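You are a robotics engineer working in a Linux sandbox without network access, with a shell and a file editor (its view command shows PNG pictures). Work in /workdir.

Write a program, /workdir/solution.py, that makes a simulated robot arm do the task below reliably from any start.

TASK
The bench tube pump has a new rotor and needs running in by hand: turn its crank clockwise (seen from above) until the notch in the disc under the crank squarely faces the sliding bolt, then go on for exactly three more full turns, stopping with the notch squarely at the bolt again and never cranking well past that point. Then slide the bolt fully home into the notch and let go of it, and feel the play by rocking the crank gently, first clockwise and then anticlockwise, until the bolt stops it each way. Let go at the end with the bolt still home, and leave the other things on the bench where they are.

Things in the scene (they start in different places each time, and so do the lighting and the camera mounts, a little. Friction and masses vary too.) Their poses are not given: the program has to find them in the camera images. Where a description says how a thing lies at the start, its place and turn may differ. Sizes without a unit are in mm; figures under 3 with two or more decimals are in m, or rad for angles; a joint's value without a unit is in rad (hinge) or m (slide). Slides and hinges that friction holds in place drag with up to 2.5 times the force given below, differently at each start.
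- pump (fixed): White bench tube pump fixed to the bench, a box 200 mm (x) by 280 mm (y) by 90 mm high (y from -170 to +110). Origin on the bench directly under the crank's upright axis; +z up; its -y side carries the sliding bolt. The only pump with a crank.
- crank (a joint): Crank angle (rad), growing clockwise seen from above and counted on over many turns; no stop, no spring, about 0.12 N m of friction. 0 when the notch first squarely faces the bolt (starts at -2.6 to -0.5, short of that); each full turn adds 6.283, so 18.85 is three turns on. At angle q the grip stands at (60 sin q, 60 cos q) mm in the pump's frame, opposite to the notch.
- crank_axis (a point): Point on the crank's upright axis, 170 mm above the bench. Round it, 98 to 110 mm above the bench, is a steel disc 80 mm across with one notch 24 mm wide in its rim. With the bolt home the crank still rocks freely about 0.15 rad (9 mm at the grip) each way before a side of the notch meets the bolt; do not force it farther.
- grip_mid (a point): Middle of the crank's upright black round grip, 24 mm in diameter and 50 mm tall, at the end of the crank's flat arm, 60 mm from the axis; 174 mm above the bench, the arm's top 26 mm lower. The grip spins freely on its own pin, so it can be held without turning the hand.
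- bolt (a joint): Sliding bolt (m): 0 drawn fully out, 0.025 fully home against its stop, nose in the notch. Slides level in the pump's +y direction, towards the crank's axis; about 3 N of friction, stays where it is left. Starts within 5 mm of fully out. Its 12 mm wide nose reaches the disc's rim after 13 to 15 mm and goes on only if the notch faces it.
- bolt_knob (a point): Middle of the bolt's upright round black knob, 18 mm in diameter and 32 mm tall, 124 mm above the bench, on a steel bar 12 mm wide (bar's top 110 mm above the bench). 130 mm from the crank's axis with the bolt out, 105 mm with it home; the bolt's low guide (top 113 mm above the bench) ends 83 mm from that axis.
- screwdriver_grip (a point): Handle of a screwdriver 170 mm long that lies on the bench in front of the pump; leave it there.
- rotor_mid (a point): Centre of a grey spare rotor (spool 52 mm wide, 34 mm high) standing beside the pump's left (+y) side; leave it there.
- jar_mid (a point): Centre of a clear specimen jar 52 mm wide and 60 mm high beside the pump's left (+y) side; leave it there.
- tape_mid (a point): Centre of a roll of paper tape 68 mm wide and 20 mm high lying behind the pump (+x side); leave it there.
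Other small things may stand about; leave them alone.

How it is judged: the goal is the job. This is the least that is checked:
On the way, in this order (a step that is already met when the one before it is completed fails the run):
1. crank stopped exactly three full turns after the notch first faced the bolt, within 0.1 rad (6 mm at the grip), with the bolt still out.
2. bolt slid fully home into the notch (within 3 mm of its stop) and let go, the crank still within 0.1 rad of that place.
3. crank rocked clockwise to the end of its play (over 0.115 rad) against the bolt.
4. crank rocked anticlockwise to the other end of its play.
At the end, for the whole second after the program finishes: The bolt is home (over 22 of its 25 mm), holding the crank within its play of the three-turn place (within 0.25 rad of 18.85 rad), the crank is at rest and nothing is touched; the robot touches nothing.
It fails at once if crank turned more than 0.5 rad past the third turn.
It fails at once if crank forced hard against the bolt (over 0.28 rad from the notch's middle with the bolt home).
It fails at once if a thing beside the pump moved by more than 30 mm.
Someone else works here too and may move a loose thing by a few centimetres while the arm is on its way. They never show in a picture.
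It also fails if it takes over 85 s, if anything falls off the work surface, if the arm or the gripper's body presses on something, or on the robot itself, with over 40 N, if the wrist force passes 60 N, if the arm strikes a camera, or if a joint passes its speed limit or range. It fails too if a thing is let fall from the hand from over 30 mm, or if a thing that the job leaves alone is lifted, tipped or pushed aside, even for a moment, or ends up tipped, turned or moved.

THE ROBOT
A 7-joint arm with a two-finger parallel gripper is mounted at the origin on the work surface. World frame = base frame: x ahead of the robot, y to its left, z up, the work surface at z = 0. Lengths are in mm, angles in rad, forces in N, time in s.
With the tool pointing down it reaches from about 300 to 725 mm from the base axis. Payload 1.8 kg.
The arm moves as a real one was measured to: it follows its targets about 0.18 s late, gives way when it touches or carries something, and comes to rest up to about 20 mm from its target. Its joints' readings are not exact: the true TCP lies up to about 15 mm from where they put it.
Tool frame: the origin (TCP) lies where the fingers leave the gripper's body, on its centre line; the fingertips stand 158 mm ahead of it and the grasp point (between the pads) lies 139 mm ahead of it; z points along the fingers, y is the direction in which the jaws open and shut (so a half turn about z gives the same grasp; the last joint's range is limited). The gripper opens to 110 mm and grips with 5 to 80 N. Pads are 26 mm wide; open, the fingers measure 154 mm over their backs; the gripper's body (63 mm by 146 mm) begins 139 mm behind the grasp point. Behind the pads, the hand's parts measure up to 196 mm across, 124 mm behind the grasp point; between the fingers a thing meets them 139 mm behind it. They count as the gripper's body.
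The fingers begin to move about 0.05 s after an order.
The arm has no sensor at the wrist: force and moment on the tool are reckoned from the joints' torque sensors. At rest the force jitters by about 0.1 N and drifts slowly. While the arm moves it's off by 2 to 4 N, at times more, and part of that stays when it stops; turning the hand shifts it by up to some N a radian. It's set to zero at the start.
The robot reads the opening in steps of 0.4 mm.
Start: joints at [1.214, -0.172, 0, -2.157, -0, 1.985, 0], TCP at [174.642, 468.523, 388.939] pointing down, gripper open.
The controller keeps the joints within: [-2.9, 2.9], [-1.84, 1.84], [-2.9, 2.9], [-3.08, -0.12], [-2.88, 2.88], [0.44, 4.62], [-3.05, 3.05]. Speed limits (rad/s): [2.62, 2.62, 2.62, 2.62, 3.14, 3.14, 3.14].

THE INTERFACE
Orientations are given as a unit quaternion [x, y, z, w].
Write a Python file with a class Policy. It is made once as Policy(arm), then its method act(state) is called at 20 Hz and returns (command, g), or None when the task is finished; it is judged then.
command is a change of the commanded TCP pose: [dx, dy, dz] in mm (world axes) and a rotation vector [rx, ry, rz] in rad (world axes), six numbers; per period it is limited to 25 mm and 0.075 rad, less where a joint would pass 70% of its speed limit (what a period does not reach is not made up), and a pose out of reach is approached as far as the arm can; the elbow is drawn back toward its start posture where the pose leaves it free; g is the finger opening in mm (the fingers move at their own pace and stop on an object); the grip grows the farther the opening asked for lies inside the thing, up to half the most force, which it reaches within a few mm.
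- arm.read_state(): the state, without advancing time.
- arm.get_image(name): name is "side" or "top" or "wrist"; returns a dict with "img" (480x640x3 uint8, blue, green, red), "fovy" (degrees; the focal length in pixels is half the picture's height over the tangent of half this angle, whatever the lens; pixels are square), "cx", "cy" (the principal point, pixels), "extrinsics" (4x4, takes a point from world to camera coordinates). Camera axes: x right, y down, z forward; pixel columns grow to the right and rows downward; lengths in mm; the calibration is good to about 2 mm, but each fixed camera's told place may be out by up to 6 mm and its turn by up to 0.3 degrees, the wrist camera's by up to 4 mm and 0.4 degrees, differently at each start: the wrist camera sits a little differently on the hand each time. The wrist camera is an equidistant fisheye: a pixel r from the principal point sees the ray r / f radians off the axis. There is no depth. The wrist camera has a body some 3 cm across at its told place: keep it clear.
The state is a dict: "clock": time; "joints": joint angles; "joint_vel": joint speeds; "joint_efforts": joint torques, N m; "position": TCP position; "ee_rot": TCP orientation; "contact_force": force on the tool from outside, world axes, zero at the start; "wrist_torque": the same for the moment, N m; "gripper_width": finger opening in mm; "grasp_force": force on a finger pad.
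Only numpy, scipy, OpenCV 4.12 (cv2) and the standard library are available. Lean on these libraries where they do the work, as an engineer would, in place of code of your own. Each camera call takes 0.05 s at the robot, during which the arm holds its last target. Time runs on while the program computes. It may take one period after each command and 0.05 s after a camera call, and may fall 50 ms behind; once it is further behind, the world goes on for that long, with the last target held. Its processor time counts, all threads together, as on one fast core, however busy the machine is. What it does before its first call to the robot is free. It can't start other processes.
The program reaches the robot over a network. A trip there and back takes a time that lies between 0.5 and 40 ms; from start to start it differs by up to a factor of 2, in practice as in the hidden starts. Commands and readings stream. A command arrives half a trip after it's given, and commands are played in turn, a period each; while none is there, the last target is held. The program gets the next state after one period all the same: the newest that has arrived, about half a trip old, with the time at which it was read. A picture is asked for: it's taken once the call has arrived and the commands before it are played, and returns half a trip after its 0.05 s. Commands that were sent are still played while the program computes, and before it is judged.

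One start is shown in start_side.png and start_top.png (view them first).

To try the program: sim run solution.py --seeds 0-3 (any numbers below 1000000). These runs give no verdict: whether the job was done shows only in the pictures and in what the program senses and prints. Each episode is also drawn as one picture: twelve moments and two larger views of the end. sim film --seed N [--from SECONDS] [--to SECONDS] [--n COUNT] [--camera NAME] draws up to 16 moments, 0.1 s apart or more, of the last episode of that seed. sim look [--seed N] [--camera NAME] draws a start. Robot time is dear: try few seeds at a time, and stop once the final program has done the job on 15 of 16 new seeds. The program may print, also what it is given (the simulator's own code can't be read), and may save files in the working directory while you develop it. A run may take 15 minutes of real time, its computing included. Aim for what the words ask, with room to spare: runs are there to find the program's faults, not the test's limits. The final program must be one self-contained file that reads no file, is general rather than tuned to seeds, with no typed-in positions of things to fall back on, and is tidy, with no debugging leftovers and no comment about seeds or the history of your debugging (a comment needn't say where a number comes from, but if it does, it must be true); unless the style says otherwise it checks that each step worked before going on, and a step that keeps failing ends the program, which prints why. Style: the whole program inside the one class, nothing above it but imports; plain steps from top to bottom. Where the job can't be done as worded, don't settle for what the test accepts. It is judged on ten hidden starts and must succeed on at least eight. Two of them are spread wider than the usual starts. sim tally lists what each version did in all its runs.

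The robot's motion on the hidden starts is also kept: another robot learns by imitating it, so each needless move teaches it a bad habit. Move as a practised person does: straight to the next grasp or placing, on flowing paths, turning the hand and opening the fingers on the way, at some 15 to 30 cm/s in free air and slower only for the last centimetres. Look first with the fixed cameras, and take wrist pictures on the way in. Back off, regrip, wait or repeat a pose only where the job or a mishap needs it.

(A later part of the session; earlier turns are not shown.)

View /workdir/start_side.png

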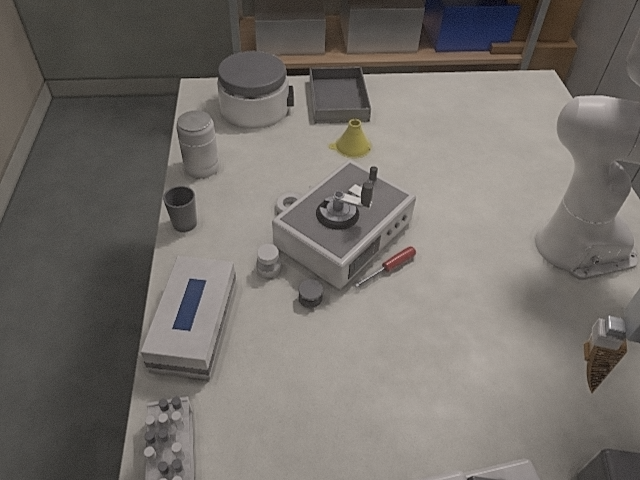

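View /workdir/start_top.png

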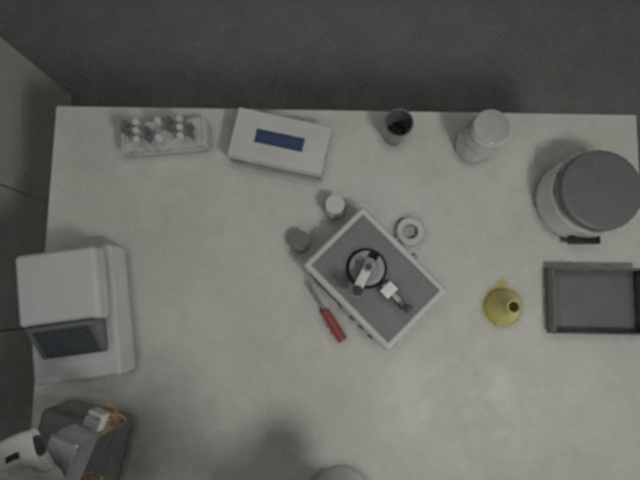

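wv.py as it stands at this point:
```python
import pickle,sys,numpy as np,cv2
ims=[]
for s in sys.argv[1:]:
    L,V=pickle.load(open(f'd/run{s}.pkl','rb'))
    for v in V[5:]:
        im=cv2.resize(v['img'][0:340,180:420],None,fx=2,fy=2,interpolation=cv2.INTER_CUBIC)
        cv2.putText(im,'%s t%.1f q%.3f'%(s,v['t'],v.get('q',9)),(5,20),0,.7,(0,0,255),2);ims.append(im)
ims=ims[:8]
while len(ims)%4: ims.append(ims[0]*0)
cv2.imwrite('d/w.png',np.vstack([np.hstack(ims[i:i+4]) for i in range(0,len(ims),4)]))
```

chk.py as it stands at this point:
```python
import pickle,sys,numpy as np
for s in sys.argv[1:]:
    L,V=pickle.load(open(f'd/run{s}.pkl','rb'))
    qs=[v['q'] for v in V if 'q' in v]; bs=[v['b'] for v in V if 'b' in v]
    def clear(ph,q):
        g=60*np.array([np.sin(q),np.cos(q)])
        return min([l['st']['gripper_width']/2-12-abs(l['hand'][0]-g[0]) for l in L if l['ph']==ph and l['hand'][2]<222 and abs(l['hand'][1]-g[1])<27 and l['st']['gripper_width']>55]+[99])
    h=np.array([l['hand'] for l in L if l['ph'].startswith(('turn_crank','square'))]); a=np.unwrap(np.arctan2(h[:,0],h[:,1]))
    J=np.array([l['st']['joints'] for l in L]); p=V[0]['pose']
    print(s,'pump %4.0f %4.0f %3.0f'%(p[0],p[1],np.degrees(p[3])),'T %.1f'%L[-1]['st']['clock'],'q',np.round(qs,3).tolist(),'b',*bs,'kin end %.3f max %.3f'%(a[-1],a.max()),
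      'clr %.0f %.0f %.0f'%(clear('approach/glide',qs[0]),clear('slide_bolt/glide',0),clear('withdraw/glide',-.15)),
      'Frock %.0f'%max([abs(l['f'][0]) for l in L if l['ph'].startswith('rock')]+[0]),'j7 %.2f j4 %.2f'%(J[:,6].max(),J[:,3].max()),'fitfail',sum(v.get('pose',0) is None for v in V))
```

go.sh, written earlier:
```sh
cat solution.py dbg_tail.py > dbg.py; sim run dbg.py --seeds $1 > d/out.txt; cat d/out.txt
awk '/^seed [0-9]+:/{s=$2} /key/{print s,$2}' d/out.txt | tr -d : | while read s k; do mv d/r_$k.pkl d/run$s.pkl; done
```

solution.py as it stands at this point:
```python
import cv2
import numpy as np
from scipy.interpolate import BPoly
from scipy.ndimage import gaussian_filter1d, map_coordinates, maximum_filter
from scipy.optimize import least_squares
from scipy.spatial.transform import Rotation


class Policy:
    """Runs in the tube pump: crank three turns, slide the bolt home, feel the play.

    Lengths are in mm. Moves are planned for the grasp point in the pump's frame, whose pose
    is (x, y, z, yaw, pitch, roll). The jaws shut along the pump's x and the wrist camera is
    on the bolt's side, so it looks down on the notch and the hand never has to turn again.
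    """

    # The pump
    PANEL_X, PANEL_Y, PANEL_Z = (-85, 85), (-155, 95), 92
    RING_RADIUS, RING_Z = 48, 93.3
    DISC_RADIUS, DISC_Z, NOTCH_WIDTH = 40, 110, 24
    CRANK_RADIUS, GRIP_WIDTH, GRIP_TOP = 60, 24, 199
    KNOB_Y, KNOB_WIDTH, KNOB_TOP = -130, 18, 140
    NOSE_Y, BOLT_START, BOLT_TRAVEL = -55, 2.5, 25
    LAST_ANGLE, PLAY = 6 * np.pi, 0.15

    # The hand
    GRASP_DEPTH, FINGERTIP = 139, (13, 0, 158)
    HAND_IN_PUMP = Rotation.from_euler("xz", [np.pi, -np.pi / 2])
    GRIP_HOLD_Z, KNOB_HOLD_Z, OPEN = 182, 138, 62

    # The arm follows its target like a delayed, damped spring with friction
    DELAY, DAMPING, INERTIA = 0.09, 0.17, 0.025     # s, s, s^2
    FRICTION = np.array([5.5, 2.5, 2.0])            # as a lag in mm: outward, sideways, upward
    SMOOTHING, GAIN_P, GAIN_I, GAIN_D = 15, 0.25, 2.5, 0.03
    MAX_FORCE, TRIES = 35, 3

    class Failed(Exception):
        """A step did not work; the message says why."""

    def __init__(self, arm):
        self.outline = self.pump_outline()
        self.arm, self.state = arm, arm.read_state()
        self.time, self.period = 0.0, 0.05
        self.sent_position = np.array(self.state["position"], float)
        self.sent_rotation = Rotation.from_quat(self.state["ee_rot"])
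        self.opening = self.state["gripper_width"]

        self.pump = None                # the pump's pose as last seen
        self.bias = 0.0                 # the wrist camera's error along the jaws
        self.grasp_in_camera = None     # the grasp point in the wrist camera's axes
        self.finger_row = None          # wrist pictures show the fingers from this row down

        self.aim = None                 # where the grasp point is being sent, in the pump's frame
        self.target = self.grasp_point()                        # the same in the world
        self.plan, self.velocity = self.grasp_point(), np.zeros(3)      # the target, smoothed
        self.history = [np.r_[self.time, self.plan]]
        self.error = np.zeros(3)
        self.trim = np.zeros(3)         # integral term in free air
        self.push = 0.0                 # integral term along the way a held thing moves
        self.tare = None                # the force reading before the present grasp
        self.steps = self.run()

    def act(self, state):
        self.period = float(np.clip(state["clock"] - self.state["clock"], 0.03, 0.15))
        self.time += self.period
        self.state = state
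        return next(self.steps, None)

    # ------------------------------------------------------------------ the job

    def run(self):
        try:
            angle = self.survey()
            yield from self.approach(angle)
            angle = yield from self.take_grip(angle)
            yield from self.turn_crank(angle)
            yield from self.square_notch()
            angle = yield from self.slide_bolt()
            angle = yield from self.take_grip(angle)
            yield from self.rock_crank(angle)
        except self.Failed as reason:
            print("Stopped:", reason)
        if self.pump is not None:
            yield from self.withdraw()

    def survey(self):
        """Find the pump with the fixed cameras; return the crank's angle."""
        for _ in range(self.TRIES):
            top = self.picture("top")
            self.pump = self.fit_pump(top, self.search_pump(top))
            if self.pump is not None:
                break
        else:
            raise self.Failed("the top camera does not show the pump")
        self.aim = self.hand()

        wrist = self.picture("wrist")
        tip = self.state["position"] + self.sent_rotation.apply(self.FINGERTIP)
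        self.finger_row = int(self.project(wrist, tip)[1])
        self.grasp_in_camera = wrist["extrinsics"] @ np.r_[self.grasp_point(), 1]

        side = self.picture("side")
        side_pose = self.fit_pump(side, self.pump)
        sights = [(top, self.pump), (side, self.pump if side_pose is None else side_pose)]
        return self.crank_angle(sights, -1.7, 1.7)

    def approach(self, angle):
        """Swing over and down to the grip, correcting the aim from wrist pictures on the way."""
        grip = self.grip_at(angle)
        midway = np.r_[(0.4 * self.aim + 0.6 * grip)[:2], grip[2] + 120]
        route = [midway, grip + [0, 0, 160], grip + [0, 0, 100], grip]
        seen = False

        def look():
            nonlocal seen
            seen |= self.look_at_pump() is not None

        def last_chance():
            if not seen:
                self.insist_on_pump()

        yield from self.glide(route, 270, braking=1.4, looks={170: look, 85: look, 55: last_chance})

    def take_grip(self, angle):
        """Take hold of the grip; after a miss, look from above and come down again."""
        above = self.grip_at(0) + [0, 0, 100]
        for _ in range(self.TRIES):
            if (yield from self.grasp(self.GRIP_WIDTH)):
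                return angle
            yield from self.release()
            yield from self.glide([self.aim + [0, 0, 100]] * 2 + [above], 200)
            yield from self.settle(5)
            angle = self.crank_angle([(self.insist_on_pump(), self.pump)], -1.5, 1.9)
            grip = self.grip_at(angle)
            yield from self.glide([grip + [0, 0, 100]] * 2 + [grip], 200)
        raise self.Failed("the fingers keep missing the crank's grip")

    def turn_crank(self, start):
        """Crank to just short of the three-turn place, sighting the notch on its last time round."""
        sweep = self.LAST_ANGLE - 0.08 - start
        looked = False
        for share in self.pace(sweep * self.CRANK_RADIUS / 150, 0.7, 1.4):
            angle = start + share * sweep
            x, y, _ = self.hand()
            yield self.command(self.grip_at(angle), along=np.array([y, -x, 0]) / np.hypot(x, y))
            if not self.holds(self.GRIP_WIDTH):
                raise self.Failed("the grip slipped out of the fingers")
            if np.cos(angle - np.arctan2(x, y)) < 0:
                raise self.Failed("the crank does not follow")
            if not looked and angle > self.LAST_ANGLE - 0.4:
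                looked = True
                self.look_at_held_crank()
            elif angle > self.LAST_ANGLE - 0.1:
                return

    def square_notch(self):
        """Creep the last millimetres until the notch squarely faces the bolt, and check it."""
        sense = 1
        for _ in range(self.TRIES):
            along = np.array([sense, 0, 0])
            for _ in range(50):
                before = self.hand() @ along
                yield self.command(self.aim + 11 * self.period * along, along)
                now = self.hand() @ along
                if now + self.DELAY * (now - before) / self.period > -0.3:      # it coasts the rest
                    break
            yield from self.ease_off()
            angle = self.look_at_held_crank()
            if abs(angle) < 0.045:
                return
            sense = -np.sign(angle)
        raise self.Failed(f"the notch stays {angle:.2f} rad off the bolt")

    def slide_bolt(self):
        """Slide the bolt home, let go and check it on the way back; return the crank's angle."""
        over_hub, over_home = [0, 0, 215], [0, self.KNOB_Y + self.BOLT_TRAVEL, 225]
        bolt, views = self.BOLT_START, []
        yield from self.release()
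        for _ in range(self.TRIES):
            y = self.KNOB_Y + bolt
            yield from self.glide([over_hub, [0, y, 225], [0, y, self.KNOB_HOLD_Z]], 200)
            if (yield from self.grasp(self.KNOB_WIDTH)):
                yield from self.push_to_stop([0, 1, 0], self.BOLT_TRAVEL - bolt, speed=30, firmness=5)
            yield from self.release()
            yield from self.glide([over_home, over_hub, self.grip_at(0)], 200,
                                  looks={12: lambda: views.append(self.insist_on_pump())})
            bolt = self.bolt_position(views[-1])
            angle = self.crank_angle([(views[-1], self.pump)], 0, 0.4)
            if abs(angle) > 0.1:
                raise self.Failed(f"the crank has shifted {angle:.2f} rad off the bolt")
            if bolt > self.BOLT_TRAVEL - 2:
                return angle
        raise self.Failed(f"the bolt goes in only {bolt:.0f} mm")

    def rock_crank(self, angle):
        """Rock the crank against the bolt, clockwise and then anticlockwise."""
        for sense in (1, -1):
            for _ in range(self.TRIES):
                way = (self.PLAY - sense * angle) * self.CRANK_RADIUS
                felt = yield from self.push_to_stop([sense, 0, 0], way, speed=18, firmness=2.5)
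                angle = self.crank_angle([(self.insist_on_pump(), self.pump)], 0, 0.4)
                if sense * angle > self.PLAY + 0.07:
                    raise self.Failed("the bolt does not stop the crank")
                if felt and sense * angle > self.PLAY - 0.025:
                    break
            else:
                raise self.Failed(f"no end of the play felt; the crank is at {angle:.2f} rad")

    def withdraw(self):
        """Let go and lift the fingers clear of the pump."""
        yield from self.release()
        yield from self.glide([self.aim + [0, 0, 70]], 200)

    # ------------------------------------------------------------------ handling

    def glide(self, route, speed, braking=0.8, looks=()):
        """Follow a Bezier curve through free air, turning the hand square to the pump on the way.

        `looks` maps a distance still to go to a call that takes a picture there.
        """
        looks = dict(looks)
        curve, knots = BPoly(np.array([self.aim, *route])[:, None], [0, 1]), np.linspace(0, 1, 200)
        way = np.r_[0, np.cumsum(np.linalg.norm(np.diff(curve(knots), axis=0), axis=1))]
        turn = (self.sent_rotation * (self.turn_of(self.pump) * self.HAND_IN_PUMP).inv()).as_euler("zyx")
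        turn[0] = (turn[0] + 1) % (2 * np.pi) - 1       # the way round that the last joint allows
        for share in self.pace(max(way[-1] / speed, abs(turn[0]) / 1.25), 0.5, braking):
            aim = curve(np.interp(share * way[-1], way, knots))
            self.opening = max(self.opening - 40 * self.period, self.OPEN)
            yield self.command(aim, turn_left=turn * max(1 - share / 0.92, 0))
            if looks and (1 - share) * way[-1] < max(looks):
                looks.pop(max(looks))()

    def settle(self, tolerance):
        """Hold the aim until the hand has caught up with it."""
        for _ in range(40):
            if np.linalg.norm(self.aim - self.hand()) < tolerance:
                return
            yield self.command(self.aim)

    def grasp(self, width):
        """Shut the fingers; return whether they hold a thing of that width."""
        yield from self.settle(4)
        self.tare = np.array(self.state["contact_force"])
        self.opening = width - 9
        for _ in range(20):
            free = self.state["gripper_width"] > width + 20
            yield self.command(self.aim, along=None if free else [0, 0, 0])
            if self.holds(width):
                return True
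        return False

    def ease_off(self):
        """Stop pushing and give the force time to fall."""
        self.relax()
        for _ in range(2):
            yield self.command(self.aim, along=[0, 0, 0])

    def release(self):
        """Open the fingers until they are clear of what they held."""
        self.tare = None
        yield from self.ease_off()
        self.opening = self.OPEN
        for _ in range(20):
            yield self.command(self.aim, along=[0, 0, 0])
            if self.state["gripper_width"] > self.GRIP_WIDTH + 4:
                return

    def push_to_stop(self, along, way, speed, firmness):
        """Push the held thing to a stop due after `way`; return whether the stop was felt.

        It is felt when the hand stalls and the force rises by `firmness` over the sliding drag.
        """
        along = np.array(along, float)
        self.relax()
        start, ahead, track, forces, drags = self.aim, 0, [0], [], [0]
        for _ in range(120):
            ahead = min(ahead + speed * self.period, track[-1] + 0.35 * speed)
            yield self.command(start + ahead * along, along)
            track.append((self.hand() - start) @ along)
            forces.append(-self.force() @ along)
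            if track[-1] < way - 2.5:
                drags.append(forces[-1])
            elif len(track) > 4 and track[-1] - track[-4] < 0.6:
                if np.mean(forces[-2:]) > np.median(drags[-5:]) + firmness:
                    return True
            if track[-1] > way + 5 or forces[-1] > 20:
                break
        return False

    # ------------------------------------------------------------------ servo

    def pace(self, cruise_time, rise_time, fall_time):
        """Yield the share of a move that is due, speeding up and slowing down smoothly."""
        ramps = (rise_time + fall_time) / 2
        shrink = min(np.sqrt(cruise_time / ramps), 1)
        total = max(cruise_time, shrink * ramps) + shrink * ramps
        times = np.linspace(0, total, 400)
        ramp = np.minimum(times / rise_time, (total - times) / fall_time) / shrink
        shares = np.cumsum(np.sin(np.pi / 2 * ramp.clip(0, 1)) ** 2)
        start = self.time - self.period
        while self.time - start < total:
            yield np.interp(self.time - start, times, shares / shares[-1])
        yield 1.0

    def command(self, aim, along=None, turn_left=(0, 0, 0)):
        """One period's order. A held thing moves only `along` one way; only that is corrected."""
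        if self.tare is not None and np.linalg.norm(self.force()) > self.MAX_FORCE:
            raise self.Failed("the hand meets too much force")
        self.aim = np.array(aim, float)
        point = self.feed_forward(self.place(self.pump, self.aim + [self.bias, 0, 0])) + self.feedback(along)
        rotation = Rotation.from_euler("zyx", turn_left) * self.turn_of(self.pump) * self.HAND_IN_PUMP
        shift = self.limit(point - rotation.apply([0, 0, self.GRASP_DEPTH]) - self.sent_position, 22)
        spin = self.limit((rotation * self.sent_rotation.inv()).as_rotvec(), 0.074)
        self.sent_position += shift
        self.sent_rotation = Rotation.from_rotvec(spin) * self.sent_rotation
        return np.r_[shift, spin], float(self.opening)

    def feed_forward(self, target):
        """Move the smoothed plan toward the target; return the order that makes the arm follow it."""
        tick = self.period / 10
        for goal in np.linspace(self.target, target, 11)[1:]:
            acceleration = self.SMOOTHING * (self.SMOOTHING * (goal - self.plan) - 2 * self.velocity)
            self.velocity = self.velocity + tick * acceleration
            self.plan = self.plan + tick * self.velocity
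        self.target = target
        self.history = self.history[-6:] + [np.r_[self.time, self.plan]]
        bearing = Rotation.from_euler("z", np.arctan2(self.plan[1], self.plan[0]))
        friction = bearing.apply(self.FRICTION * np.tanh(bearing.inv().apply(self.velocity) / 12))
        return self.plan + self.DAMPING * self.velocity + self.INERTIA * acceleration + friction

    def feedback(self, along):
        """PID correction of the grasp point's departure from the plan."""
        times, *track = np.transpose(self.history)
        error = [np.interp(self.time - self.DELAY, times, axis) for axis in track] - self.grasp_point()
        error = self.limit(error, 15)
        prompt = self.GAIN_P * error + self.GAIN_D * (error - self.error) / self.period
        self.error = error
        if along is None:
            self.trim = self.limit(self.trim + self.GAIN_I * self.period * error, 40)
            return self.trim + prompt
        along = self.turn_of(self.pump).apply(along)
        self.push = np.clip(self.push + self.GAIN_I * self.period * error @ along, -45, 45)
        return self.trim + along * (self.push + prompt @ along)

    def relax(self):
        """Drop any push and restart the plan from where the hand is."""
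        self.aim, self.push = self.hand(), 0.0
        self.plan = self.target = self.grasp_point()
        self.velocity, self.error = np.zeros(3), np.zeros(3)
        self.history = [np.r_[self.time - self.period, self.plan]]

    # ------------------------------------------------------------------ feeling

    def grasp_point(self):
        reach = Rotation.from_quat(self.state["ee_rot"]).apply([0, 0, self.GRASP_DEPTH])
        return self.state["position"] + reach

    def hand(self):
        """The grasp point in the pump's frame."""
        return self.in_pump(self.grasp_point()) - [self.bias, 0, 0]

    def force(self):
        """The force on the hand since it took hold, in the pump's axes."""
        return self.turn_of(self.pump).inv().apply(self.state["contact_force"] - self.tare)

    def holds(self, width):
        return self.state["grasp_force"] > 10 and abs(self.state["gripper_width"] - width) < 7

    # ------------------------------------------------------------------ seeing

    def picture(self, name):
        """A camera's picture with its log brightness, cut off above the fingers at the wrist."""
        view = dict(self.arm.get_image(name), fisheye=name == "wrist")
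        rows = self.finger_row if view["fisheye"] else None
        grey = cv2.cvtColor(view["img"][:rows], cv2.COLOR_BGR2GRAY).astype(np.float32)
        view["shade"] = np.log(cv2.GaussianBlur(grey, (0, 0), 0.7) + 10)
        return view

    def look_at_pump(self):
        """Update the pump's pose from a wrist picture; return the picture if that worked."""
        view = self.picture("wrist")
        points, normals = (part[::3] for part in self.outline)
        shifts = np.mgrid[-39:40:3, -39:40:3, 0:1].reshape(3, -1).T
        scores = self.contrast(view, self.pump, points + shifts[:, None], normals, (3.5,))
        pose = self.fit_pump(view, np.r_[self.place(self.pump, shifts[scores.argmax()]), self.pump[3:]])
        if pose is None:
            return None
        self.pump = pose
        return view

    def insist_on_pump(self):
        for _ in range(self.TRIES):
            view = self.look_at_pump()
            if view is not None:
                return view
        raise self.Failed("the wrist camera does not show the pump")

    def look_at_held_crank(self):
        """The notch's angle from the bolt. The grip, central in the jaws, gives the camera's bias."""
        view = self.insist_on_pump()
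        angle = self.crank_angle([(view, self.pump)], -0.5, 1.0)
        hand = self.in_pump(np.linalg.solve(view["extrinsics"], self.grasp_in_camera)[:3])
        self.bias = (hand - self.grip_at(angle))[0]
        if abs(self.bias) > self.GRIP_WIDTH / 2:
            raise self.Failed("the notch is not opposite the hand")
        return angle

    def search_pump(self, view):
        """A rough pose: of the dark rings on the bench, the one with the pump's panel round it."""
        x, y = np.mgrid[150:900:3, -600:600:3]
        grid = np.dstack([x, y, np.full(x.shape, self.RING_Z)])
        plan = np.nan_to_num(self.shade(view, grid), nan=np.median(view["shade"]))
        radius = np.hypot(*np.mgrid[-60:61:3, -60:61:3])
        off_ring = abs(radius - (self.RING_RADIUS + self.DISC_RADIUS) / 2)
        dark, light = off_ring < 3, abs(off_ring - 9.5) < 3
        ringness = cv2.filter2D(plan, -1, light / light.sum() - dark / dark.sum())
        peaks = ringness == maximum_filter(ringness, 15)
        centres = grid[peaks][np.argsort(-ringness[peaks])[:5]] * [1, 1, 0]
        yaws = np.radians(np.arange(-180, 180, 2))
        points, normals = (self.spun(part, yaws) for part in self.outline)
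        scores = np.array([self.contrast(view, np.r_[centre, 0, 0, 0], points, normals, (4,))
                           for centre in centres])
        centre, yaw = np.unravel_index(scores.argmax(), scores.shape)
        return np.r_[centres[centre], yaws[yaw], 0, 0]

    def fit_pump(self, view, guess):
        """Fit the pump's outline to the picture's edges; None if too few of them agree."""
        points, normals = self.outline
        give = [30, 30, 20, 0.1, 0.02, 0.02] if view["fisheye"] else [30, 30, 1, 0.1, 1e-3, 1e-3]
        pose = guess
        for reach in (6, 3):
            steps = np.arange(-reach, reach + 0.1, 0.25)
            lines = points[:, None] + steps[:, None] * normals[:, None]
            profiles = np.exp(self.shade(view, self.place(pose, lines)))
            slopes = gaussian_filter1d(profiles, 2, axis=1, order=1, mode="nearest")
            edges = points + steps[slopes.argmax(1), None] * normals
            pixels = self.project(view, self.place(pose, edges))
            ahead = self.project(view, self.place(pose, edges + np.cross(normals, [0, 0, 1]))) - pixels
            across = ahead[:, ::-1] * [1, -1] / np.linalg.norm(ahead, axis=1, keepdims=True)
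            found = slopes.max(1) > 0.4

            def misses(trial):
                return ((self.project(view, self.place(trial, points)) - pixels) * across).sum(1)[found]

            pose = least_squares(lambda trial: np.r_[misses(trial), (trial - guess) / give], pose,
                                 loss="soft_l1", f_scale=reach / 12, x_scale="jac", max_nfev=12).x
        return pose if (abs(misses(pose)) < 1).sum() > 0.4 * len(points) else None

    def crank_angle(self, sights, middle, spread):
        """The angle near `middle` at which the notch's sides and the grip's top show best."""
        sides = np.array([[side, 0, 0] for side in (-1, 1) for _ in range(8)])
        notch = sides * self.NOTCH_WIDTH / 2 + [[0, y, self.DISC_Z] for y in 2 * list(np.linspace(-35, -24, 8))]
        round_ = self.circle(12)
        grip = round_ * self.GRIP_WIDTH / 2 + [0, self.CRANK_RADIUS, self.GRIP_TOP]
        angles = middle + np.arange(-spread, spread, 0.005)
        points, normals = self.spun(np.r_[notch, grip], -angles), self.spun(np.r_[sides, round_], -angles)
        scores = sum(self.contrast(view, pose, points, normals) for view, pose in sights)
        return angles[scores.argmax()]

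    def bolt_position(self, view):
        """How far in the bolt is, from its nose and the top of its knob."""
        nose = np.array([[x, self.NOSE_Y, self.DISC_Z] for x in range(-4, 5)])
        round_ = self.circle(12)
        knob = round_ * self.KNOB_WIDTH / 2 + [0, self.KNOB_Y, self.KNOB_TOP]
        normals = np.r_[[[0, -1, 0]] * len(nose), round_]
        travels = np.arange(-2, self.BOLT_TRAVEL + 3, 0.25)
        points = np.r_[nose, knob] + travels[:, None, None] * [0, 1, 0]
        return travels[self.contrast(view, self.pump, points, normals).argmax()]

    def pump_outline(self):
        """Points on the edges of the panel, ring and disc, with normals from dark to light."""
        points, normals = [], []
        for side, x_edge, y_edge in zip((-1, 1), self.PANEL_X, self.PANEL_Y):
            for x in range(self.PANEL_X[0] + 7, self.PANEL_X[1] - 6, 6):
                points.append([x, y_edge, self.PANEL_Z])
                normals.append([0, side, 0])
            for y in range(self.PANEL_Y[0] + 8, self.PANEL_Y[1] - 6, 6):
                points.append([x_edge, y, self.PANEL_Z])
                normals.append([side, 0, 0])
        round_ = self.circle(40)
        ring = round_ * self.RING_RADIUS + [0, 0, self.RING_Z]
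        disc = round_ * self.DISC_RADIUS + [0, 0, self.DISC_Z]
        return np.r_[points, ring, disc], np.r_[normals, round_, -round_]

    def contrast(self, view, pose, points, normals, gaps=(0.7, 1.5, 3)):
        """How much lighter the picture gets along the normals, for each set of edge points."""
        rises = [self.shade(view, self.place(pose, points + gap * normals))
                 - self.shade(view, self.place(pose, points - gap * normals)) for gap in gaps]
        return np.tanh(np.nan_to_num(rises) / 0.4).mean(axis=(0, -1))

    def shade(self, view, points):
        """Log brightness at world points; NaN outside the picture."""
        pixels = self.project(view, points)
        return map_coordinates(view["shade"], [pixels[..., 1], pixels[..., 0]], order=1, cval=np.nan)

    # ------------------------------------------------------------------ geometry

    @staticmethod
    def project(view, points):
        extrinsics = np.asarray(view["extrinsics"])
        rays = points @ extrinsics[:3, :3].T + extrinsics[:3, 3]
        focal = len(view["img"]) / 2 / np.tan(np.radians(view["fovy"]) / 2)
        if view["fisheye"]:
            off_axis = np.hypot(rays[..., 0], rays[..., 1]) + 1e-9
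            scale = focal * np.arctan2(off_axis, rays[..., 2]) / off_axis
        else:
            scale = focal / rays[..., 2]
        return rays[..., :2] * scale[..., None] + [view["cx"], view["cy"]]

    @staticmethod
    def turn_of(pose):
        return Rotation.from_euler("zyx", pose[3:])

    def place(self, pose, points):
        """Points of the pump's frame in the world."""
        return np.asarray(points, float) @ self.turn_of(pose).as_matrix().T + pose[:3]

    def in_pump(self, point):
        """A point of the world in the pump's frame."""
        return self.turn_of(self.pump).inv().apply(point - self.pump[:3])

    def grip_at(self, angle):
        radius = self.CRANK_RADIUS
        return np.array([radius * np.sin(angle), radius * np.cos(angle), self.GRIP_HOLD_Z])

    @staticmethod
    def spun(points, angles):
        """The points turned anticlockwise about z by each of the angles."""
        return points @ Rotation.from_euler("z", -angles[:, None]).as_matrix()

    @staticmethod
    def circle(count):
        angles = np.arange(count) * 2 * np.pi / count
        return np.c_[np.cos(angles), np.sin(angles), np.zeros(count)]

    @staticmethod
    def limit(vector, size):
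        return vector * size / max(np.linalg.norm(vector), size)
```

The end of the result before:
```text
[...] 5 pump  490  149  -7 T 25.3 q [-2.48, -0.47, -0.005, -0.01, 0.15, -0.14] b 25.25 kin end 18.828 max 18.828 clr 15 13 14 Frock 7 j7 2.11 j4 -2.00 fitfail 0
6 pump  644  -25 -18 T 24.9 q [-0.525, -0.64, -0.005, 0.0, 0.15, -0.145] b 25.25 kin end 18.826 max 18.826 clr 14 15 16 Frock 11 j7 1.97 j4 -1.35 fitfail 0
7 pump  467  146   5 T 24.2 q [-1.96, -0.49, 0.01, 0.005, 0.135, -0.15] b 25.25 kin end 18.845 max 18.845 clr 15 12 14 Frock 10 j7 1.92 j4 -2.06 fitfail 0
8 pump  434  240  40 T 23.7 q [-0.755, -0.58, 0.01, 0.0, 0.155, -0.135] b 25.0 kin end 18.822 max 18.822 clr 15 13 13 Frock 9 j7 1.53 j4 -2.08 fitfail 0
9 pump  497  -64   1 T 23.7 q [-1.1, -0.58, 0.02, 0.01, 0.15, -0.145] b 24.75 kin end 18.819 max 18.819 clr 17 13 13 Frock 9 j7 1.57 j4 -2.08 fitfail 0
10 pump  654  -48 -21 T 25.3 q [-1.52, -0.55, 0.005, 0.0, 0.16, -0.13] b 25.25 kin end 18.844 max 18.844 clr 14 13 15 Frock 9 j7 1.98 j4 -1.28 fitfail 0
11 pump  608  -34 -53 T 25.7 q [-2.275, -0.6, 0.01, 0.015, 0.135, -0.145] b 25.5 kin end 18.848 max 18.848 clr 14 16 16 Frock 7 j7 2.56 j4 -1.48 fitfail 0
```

```bash
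cd /workdir; cat > mg.py <<'E'
from solution import *
import pickle,sys
class A:
    def read_state(s): return L[0]['st']
    def get_image(s,n): return cur
for sd in sys.argv[1:]:
    L,V=pickle.load(open(f'd/run{sd}.pkl','rb')); p=Policy(A()); p.finger_row=252; P,N=p.outline; fr=[];vs=[]
    for cur in V:
        if cur.get('pose') is None: continue
        v=p.picture(cur['name']); vs.append((v,cur['pose']))
        st=np.arange(-3,3.1,.25); sl=gaussian_filter1d(np.exp(p.shade(v,p.place(cur['pose'],P[:,None]+st[:,None]*N[:,None]))),2,axis=1,order=1,mode='nearest')
        d=np.linalg.norm(p.project(v,p.place(cur['pose'],P+st[sl.argmax(1),None]*N))-p.project(v,p.place(cur['pose'],P)),axis=1)
        fr.append(((sl.max(1)>.4)&(d<1)).mean())
    S=[];c=p.contrast;p.contrast=lambda *a:(S.append(c(*a)),S[-1])[1]; p.crank_angle(vs[:2],-1.7,1.7)
    t=S[0]+S[1];k=t.argmax();far=abs(np.arange(len(t))-k)>60
    print(sd,np.round(fr,2),'sum %.2f/%.2f top %.2f/%.2f side %.2f/%.2f'%(t[k],t[far].max(),S[0][k],S[0][far].max(),S[1][k],S[1][far].max()),'top-wrist',(p.place(vs[3][1],[0,0,92])-p.place(vs[0][1],[0,0,92])).round())
E
python3 mg.py {0..11}; python3 wv.py 5 10
cat > inj.py <<'E'

B2=Policy
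class Policy(B2):
    first=True
    def survey(s): return super().survey()+0.75
    def push_to_stop(s,along,way,speed,firmness):
        if s.first: s.first=False; way-=14
        return (yield from super().push_to_stop(along,way,speed,firmness))
E
cat solution.py dbg_tail.py inj.py > fault.py; sim run fault.py --seeds 7
```

View /workdir/d/w.png

```text
0 [0.97 0.89 0.74 0.92 0.65 0.65 0.65 0.75 0.67 0.65] sum 0.83/0.18 top 0.58/0.07 side 0.26/0.19 top-wrist [  2. -12.   7.]
1 [0.95 0.89 0.81 0.86 0.65 0.66 0.75 0.67 0.66] sum 1.19/0.11 top 0.55/0.02 side 0.64/0.18 top-wrist [ 12. -17.   4.]
2 [0.97 0.87 0.73 0.9  0.68 0.65 0.66 0.73 0.67 0.65] sum 0.94/0.08 top 0.53/0.08 side 0.41/0.06 top-wrist [ -2. -12.   1.]
3 [0.95 0.89 0.89 0.76 0.65 0.66 0.75 0.65 0.65] sum 1.12/0.28 top 0.49/0.11 side 0.63/0.20 top-wrist [ 4. -9.  3.]
4 [0.97 0.88 0.74 0.91 0.68 0.65 0.72 0.66 0.65] sum 1.13/0.14 top 0.56/0.10 side 0.56/0.18 top-wrist [ 11. -12.   4.]
5 [0.97 0.91 0.89 0.71 0.68 0.66 0.71 0.66 0.66] sum 1.28/0.25 top 0.58/0.14 side 0.69/0.11 top-wrist [ 10. -13.   1.]
6 [0.96 0.9  0.75 0.88 0.68 0.66 0.73 0.67 0.65] sum 0.54/0.20 top 0.48/0.11 side 0.06/0.22 top-wrist [  7. -10.   7.]
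7 [0.96 0.86 0.84 0.89 0.68 0.66 0.69 0.68 0.65] sum 1.10/0.12 top 0.51/0.01 side 0.59/0.13 top-wrist [11. -4.  4.]
8 [0.96 0.91 0.89 0.9  0.69 0.66 0.72 0.65 0.66] sum 1.24/0.26 top 0.58/0.20 side 0.66/0.09 top-wrist [ 9. -4.  3.]
9 [0.96 0.86 0.74 0.87 0.77 0.66 0.73 0.65 0.65] sum 0.97/0.11 top 0.58/0.08 side 0.39/0.06 top-wrist [ -2. -17.   4.]
10 [0.97 0.9  0.79 0.87 0.66 0.65 0.73 0.67 0.66] sum 0.94/0.14 top 0.53/0.06 side 0.41/0.18 top-wrist [  9. -11.   4.]
11 [0.97 0.9  0.5  0.53 0.65 0.65 0.67 0.65 0.65] sum 0.95/0.08 top 0.55/0.12 side 0.39/0.08 top-wrist [ 13. -12.  -1.]
seed 7: ran (33.61 s)
  peaks (forces smoothed over 0.04 s; joint_speed as a share of its limit): {'wrist_N': 13.9, 'joint_speed': 0.43}
  printed:
    0.00 top [461.4 206.1 179.5] [5.4 0.  0. ] q -1.960 hand [-261.1  347.8  245.8] bias 0.0
    6.07 wrist [473.7 202.5 183.2] [ 4.7 -0.7 -0.4] q -1.970 hand [ -1.6  57.1 280.6] bias 0.0
    16.65 wrist [472.2 204.2 183.7] [ 4.9 -0.8 -0.3] q -0.415 hand [-29.6  51.7 182.2] bias 0.0
    17.24 wrist [472.4 203.8 183.2] [ 5.  -0.7 -0.3] q 0.015 hand [  0.   58.6 182.4] bias -0.7
    bolt 23.0
    22.18 wrist [472.  203.8 183. ] [ 4.9 -0.8 -0.4] q 0.010 hand [ -3.5  52.3 184.3] bias -1.6
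    bolt 23.75
    26.57 wrist [472.1 203.9 183. ] [ 4.9 -0.7 -0.5] q 0.010 hand [ -3.1  52.7 184.2] bias -1.6
    28.45 wrist [472.6 204.1 182.9] [ 4.9 -0.8 -0.4] q 0.135 hand [ 10.4  59.9 183.4] bias -1.6
    30.94 wrist [471.8 204.2 183.3] [ 5.  -0.6 -0.3] q -0.150 hand [-10.   60.1 183. ] bias -1.6
    key 464606
seed 7 drawn, picture: /workdir/pics/film_32_7.png
1 run
```

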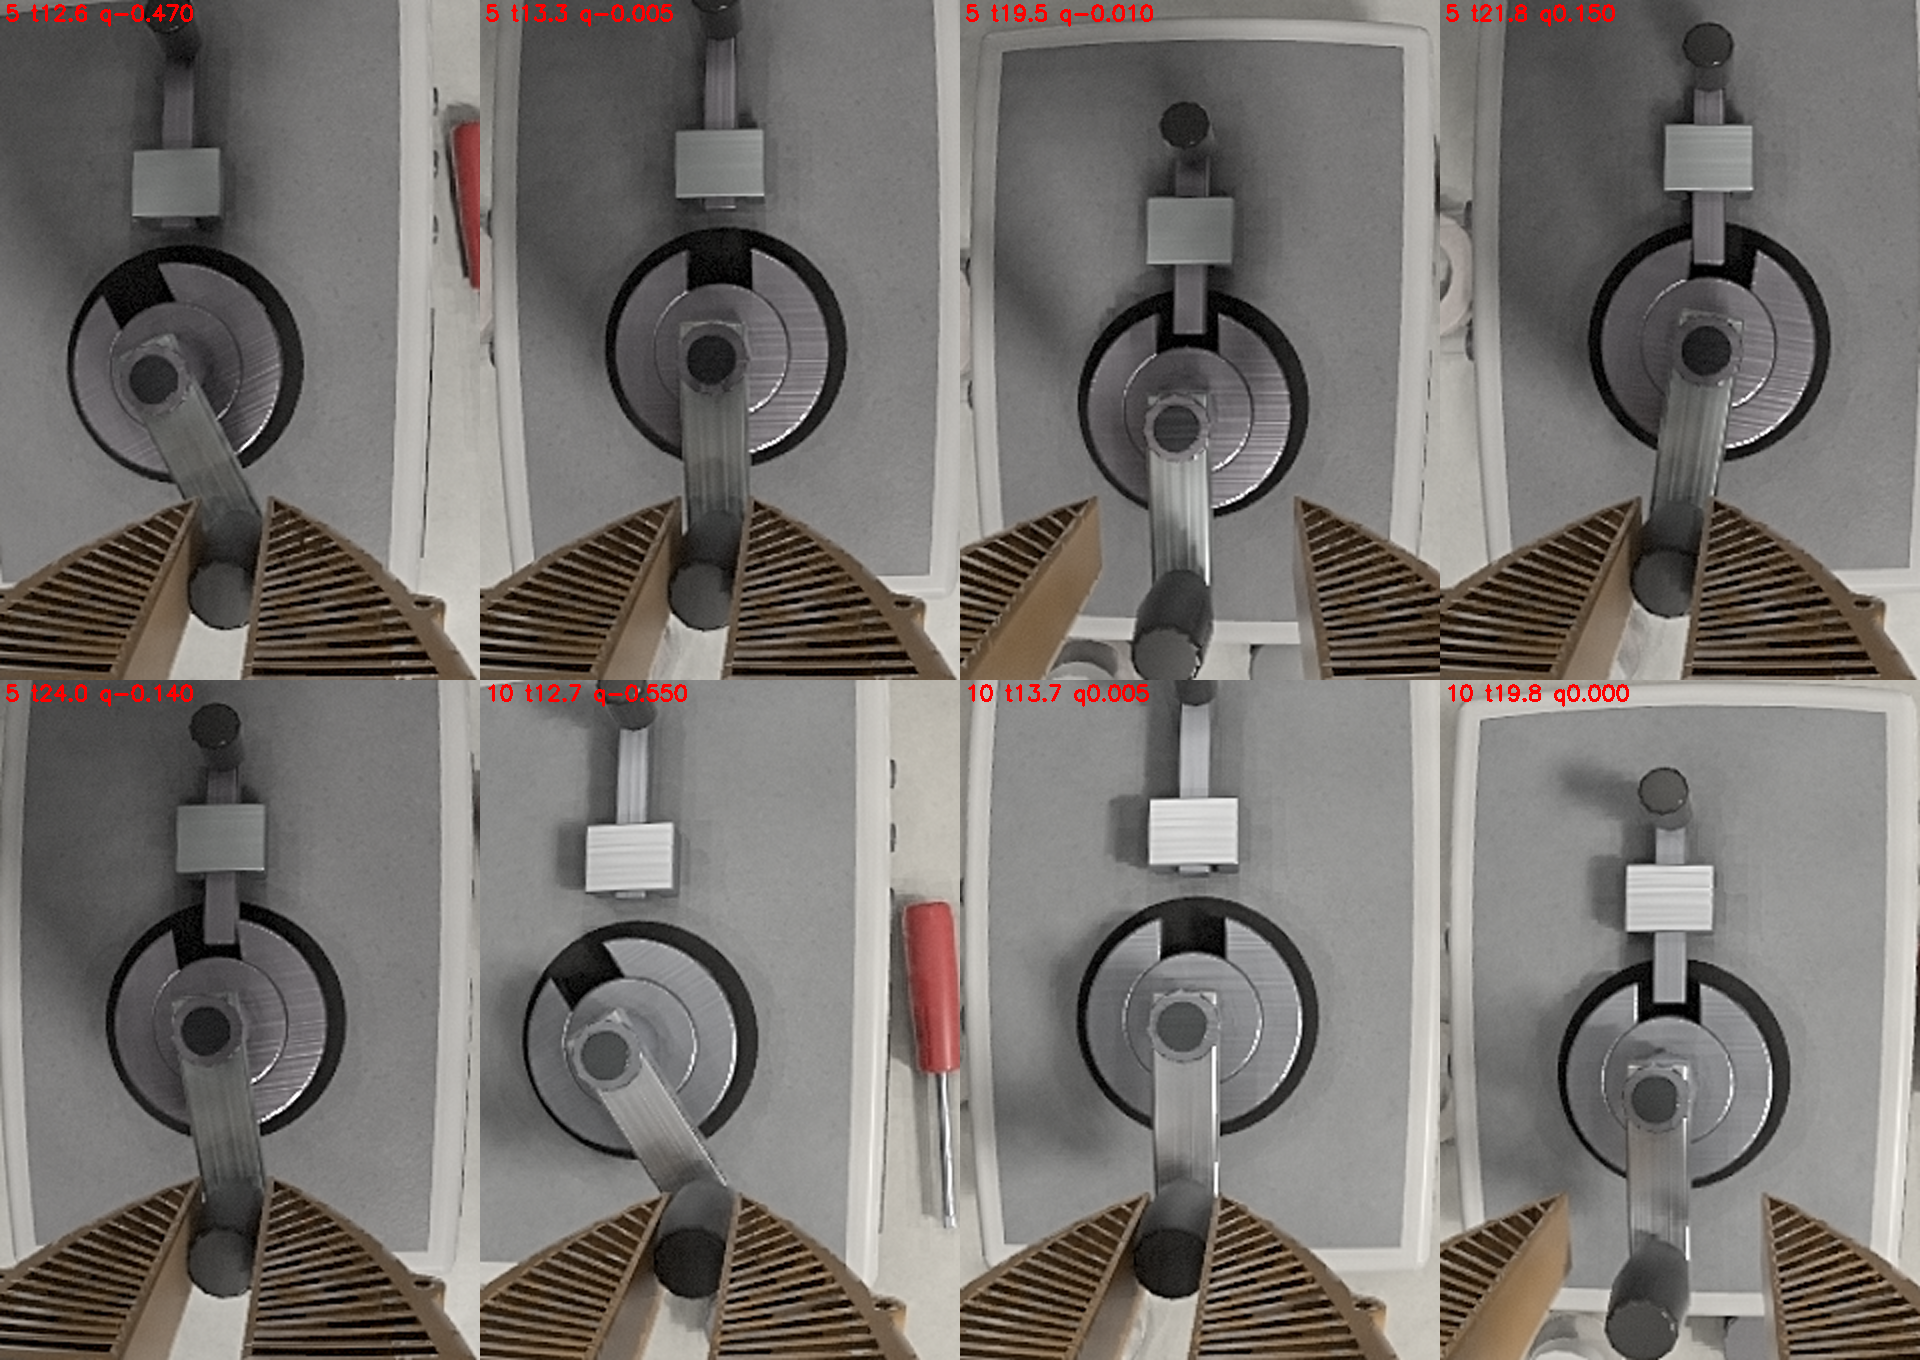

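```bash
cd /workdir; python3 - <<'E'
s=open('solution.py').read()
def rep(a,b):
    global s
    assert s.count(a)==1,a
    s=s.replace(a,b)
rep('''        return pose if (abs(misses(pose)) < 1).sum() > 0.4 * len(points) else None''','''        agreeing, in_view = (abs(misses(pose)) < 1).sum(), np.isfinite(profiles).all(1).sum()
        return pose if agreeing > max(0.6 * in_view, 0.3 * len(points)) else None''')
a=s.index("    def push_to_stop"); b=s.index("    # ------------------------------------------------------------------ servo")
s=s[:a]+'''    def push_to_stop(self, along, way, speed, most_drag, firmness):
        """Push the held thing to a stop due after `way`; return whether the stop was felt.

        It is felt when the hand stalls and the force rises by `firmness` over the sliding drag,
        which is taken to be `most_drag` until the thing has slid far enough to measure it.
        """
        along = np.array(along, float)
        self.relax()
        start, ahead, track, forces, drags = self.aim, 0, [0], [], []
        for _ in range(120):
            ahead = min(ahead + speed * self.period, track[-1] + 0.35 * speed)
            yield self.command(start + ahead * along, along)
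            track.append((self.hand() - start) @ along)
            forces.append(-self.force() @ along)
            if track[-1] > 2 and track[-1] - track[-2] > 0.4:
                drags.append(forces[-1])
            drag = np.median(drags[-8:]) if len(drags) > 2 else most_drag
            stalled = len(track) > 4 and track[-1] - track[-4] < 0.6
            if stalled and track[-1] > way - 4 and np.mean(forces[-2:]) > drag + firmness:
                return True
            if track[-1] > way + 5 or forces[-1] > 20:
                break
        return False

'''+s[b:]
rep("self.BOLT_TRAVEL - bolt, speed=30, firmness=5)","self.BOLT_TRAVEL - bolt,\n                                             speed=30, most_drag=7.5, firmness=5)")
rep("speed=18, firmness=2.5","speed=18, most_drag=5, firmness=2.5")
rep("if bolt > self.BOLT_TRAVEL - 2:","if bolt > self.BOLT_TRAVEL - 1.5:")
rep("cut off above the fingers at the wrist","cut off at the fingertips if from the wrist")
rep('''        sides = np.array([[side, 0, 0] for side in (-1, 1) for _ in range(8)])
        notch = sides * self.NOTCH_WIDTH / 2 + [[0, y, self.DISC_Z] for y in 2 * list(np.linspace(-35, -24, 8))]
''','''        sides = np.tile([[-1, 0, 0], [1, 0, 0]], (8, 1))
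        notch = sides * self.NOTCH_WIDTH / 2 + [[0, y, self.DISC_Z] for y in np.linspace(-35, -24, 16)]
''')
open('solution.py','w').write(s)
E
sed -i 's/way,speed,firmness/way,**k/g; s/way-=14/way-=18/' inj.py; cat solution.py dbg_tail.py inj.py > fault.py; sim run fault.py --seeds 7 | grep -E "ran|peaks|bolt|Stopp|Error"
bash go.sh 1000-1007 | grep -E "peaks|Stopped|FAIL|Error|stopped" | cut -c70-; python3 chk.py {1000..1007}; grep -c Stopped d/out.txt
```

```text
seed 7: ran (34.81 s)
  peaks (forces smoothed over 0.04 s; joint_speed as a share of its limit): {'wrist_N': 13.9, 'joint_speed': 0.43}
    bolt 19.5
    bolt 25.25
imit): {'wrist_N': 12.15, 'joint_speed': 0.4}
imit): {'wrist_N': 9.73, 'joint_speed': 0.26}
imit): {'wrist_N': 9.59, 'joint_speed': 0.35}

imit): {'wrist_N': 10.85, 'joint_speed': 0.33}
imit): {'wrist_N': 14.28, 'joint_speed': 0.3}
imit): {'wrist_N': 14.29, 'joint_speed': 0.45}

imit): {'wrist_N': 14.22, 'joint_speed': 0.42}
imit): {'wrist_N': 10.47, 'joint_speed': 0.42}
1000 pump  573  166   5 T 24.2 q [-1.47, -0.56, 0.0, 0.0, 0.14, -0.145] b 25.0 kin end 18.828 max 18.828 clr 15 13 15 Frock 8 j7 1.89 j4 -1.66 fitfail 0
1001 pump  536   -7  10 T 25.1 q [-2.425, -0.6, -0.005, 0.0, 0.14, -0.135] b 25.25 kin end 18.842 max 18.842 clr 14 12 15 Frock 8 j7 1.52 j4 -1.92 fitfail 0
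1002 pump  522  -31  -7 T 24.8 q [-1.865, -0.65, 0.03, 0.035, 0.14, -0.145] b 25.25 kin end 18.829 max 18.829 clr 17 13 14 Frock 9 j7 1.80 j4 -1.97 fitfail 1
1003 pump  577   28   3 T 24.4 q [-1.03, -0.545, 0.0, 0.0, 0.145, -0.145] b 25.25 kin end 18.844 max 18.844 clr 15 13 14 Frock 8 j7 1.69 j4 -1.75 fitfail 0
1004 pump  564 -137 -14 T 25.4 q [-1.27, -0.6, -0.015, -0.01, 0.14, -0.145] b 25.5 kin end 18.834 max 18.834 clr 11 13 14 Frock 8 j7 1.71 j4 -1.70 fitfail 0
1005 pump  565  201  -4 T 23.7 q [-0.865, -0.51, 0.0, 0.0, 0.135, -0.14] b 25.25 kin end 18.830 max 18.830 clr 15 12 16 Frock 9 j7 2.13 j4 -1.58 fitfail 1
1006 pump  464  -29 -29 T 24.4 q [-0.91, -0.33, 0.01, 0.005, 0.15, -0.13] b 25.0 kin end 18.844 max 18.844 clr 12 12 14 Frock 9 j7 2.17 j4 -2.16 fitfail 0
1007 pump  572  125 -19 T 25.1 q [-1.375, -0.56, 0.02, 0.02, 0.15, -0.145] b 25.25 kin end 18.849 max 18.849 clr 13 13 17 Frock 10 j7 2.25 j4 -1.65 fitfail 0
0
```

```bash
cd /workdir; cat > ff.py <<'E'
from solution import *
import pickle,sys
class A:
    def read_state(s): return L[0]['st']
ims=[]
for sd in sys.argv[1:]:
    L,V=pickle.load(open(f'd/run{sd}.pkl','rb')); p=Policy(A())
    for i,v in enumerate(V):
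        if v.get('pose',0) is None:
            print(sd,i,v['name'],v['t'],v['guess'].round(2),V[i+1]['pose'].round(2),V[0]['pose'].round(2))
            for w in (v,V[i+1]):
                im=w['img'].copy()
                for x in p.project(w,p.place(w['guess'],p.outline[0])): cv2.circle(im,(int(x[0]),int(x[1])),1,(0,0,255),-1)
                ims.append(im)
cv2.imwrite('d/w.png',np.vstack([np.hstack(ims[i:i+2]) for i in range(0,len(ims),2)]))
E
python3 ff.py 1002 1005; python3 mg.py {1000..1007}
```

View /workdir/d/w.png

```text
1002 2 side 0.0 [ 5.2248e+02 -3.0670e+01  3.3200e+00 -1.2000e-01 -0.0000e+00 -0.0000e+00] [ 5.2907e+02 -4.1820e+01  3.4000e+00 -1.5000e-01 -5.0000e-02 -1.0000e-02] [ 5.2248e+02 -3.0670e+01  3.3200e+00 -1.2000e-01 -0.0000e+00 -0.0000e+00]
1005 2 side 0.0 [ 5.6504e+02  2.0081e+02  4.0000e-02 -6.0000e-02 -0.0000e+00 -0.0000e+00] [ 5.8863e+02  1.9196e+02  8.6200e+00 -9.0000e-02 -4.0000e-02 -1.0000e-02] [ 5.6504e+02  2.0081e+02  4.0000e-02 -6.0000e-02 -0.0000e+00 -0.0000e+00]
1000 [0.96 0.86 0.79 0.9  0.68 0.66 0.74 0.66 0.66] sum 1.06/0.16 top 0.50/0.11 side 0.56/0.18 top-wrist [  7. -14.   5.]
1001 [0.95 0.93 0.88 0.66 0.69 0.66 0.72 0.66 0.65] sum 1.16/0.08 top 0.51/0.01 side 0.65/0.15 top-wrist [ 2. -7.  1.]
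1002 [0.96 0.53 0.58 0.64 0.65 0.69 0.65 0.66] sum 0.88/0.01 top 0.55/0.00 side 0.33/0.06 top-wrist [ 4. -2.  3.]
1003 [0.96 0.86 0.75 0.89 0.68 0.65 0.73 0.66 0.65] sum 1.10/0.23 top 0.58/0.08 side 0.51/0.19 top-wrist [  4. -11.   4.]
1004 [0.97 0.93 0.75 0.93 0.68 0.67 0.73 0.66 0.65] sum 1.17/0.40 top 0.57/0.12 side 0.60/0.32 top-wrist [ 7. -2.  7.]
1005 [0.97 0.56 0.72 0.67 0.66 0.71 0.65 0.64] sum 1.28/0.27 top 0.61/0.16 side 0.67/0.22 top-wrist [15. -5.  6.]
1006 [0.97 0.89 0.77 0.88 0.66 0.66 0.69 0.65 0.65] sum 0.80/0.19 top 0.57/0.13 side 0.23/0.16 top-wrist [ 10. -12.  -0.]
1007 [0.96 0.88 0.79 0.88 0.68 0.66 0.71 0.67 0.65] sum 1.16/0.13 top 0.58/0.09 side 0.58/0.14 top-wrist [ 16. -10.   4.]
```

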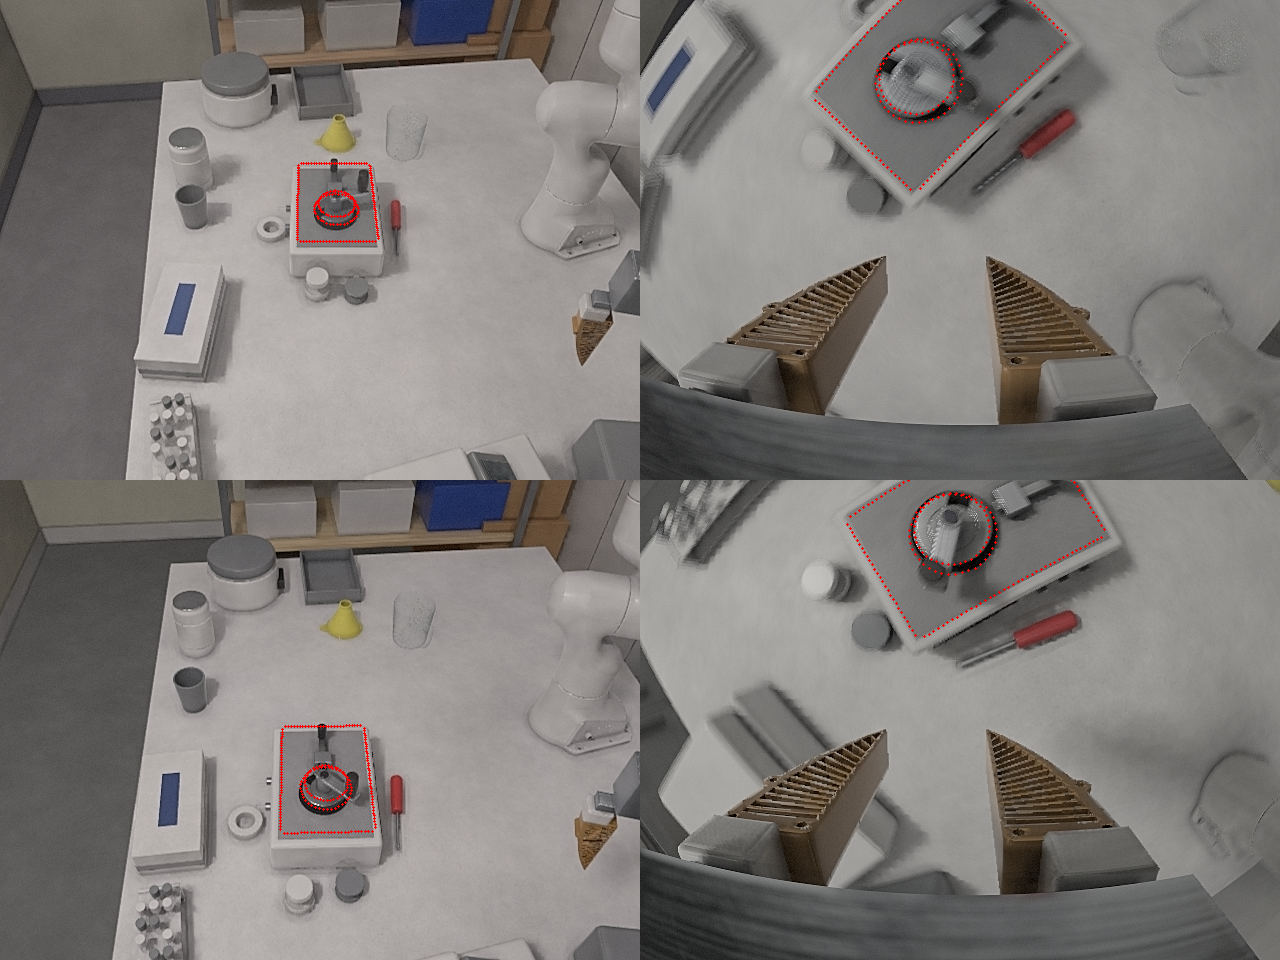

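```bash
cd /workdir; python3 - <<'E'
s=open('solution.py').read()
def rep(a,b):
    global s
    assert s.count(a)==1,a
    s=s.replace(a,b)
a=s.index("        points, normals = (part[::3]"); b=s.index("        if pose is None:\n            return None")
s=s[:a]+"        pose = self.fit_pump(view, self.shift_pump(view))\n"+s[b:]
rep("self.fit_pump(side, self.pump)","self.fit_pump(side, self.shift_pump(side))")
rep('''    def fit_pump(''','''    def shift_pump(self, view):
        """A rough pose: the last one, shifted to where this camera sees the pump."""
        points, normals = (part[::3] for part in self.outline)
        shifts = np.mgrid[-39:40:3, -39:40:3, 0:1].reshape(3, -1).T
        scores = self.contrast(view, self.pump, points + shifts[:, None], normals, (3.5,))
        return np.r_[self.place(self.pump, shifts[scores.argmax()]), self.pump[3:]]

    def fit_pump(''')
rep("(abs(misses(pose)) < 1).sum()","(abs(misses(pose)) < 1.5).sum()")
open('solution.py','w').write(s)
E
cat > off.py <<'E'
import pickle,sys
R=[]
exec(open('solution.py').read().replace("        return pose if agreeing","        R.append(agreeing/in_view)\n        return pose if agreeing"))
np.set_printoptions(precision=2,suppress=True,linewidth=200)
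class A:
    def read_state(s): return L[0]['st']
    def get_image(s,n): return next(it)
for sd in sys.argv[1:]:
    L,V=pickle.load(open(f'd/run{sd}.pkl','rb')); it=iter(V); p=Policy(A()); R.clear(); q=p.survey(); g=p.grip_at(q); e=[]
    for i in range(2): p.look_at_pump(); e.append((p.place(p.pump,g)-p.place(V[6]['pose'],g)).round())
    it=iter(V[4:]);v=p.picture('wrist'); p.fit_pump(v,p.pump+[25,20,0,0,0,0])
    print(sd,'%.2f'%q,np.array(R[:4]),'wrong guess %.2f'%R[4],*e)
E
python3 off.py {4..11} {1000..1007}
```

```text
4 -1.30 [0.97 0.88 0.94 0.96] wrong guess 0.25 [ 2. -0.  2.] [ 1. -2.  1.]
5 -2.48 [0.97 0.92 0.96 0.94] wrong guess 0.23 [ 4. -2.  1.] [ 2. -2. -1.]
6 -0.53 [0.96 0.9  0.95 0.96] wrong guess 0.36 [ 1. -2.  2.] [ 0. -2.  2.]
7 -1.96 [0.97 0.88 0.95 0.96] wrong guess 0.17 [-0. -1.  1.] [-1. -2.  0.]
8 -0.76 [0.96 0.93 0.94 0.96] wrong guess 0.28 [ 1. -3.  2.] [ 1. -3. -0.]
9 -1.08 [0.96 0.92 0.96 0.97] wrong guess 0.22 [ 1. -4.  0.] [ 1. -4. -1.]
10 -1.51 [0.98 0.9  0.94 0.96] wrong guess 0.22 [-0.  0.  2.] [-0. -1.  1.]
11 -2.27 [0.97 0.9  0.72 0.82] wrong guess 0.57 [-2. -4. -0.] [ 1. -4. -2.]
1000 -1.47 [0.96 0.87 0.97 0.95] wrong guess 0.19 [ 2. -2.  2.] [ 1. -2.  0.]
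1001 -2.43 [0.95 0.93 0.95 0.92] wrong guess 0.22 [-1. -6. -1.] [-1. -5. -2.]
1002 -1.88 [0.96 0.9  0.8  0.77] wrong guess 0.16 [-4. -7. -5.] [ 1. -3. -4.]
1003 -1.03 [0.96 0.86 0.95 0.95] wrong guess 0.21 [ 0. -2.  2.] [-0. -2.  1.]
1004 -1.27 [0.97 0.93 0.94 0.97] wrong guess 0.22 [-1. -2.  1.] [-1. -2.  0.]
1005 -0.87 [0.97 0.91 0.81 0.88] wrong guess 0.19 [ 5. -2.  2.] [ 6. -2. -2.]
1006 -0.92 [0.97 0.89 0.96 0.96] wrong guess 0.27 [ 4. -0.  2.] [ 3. -2.  1.]
1007 -1.38 [0.96 0.88 0.94 0.95] wrong guess 0.27 [4. 1. 3.] [ 3. -1.  1.]
```

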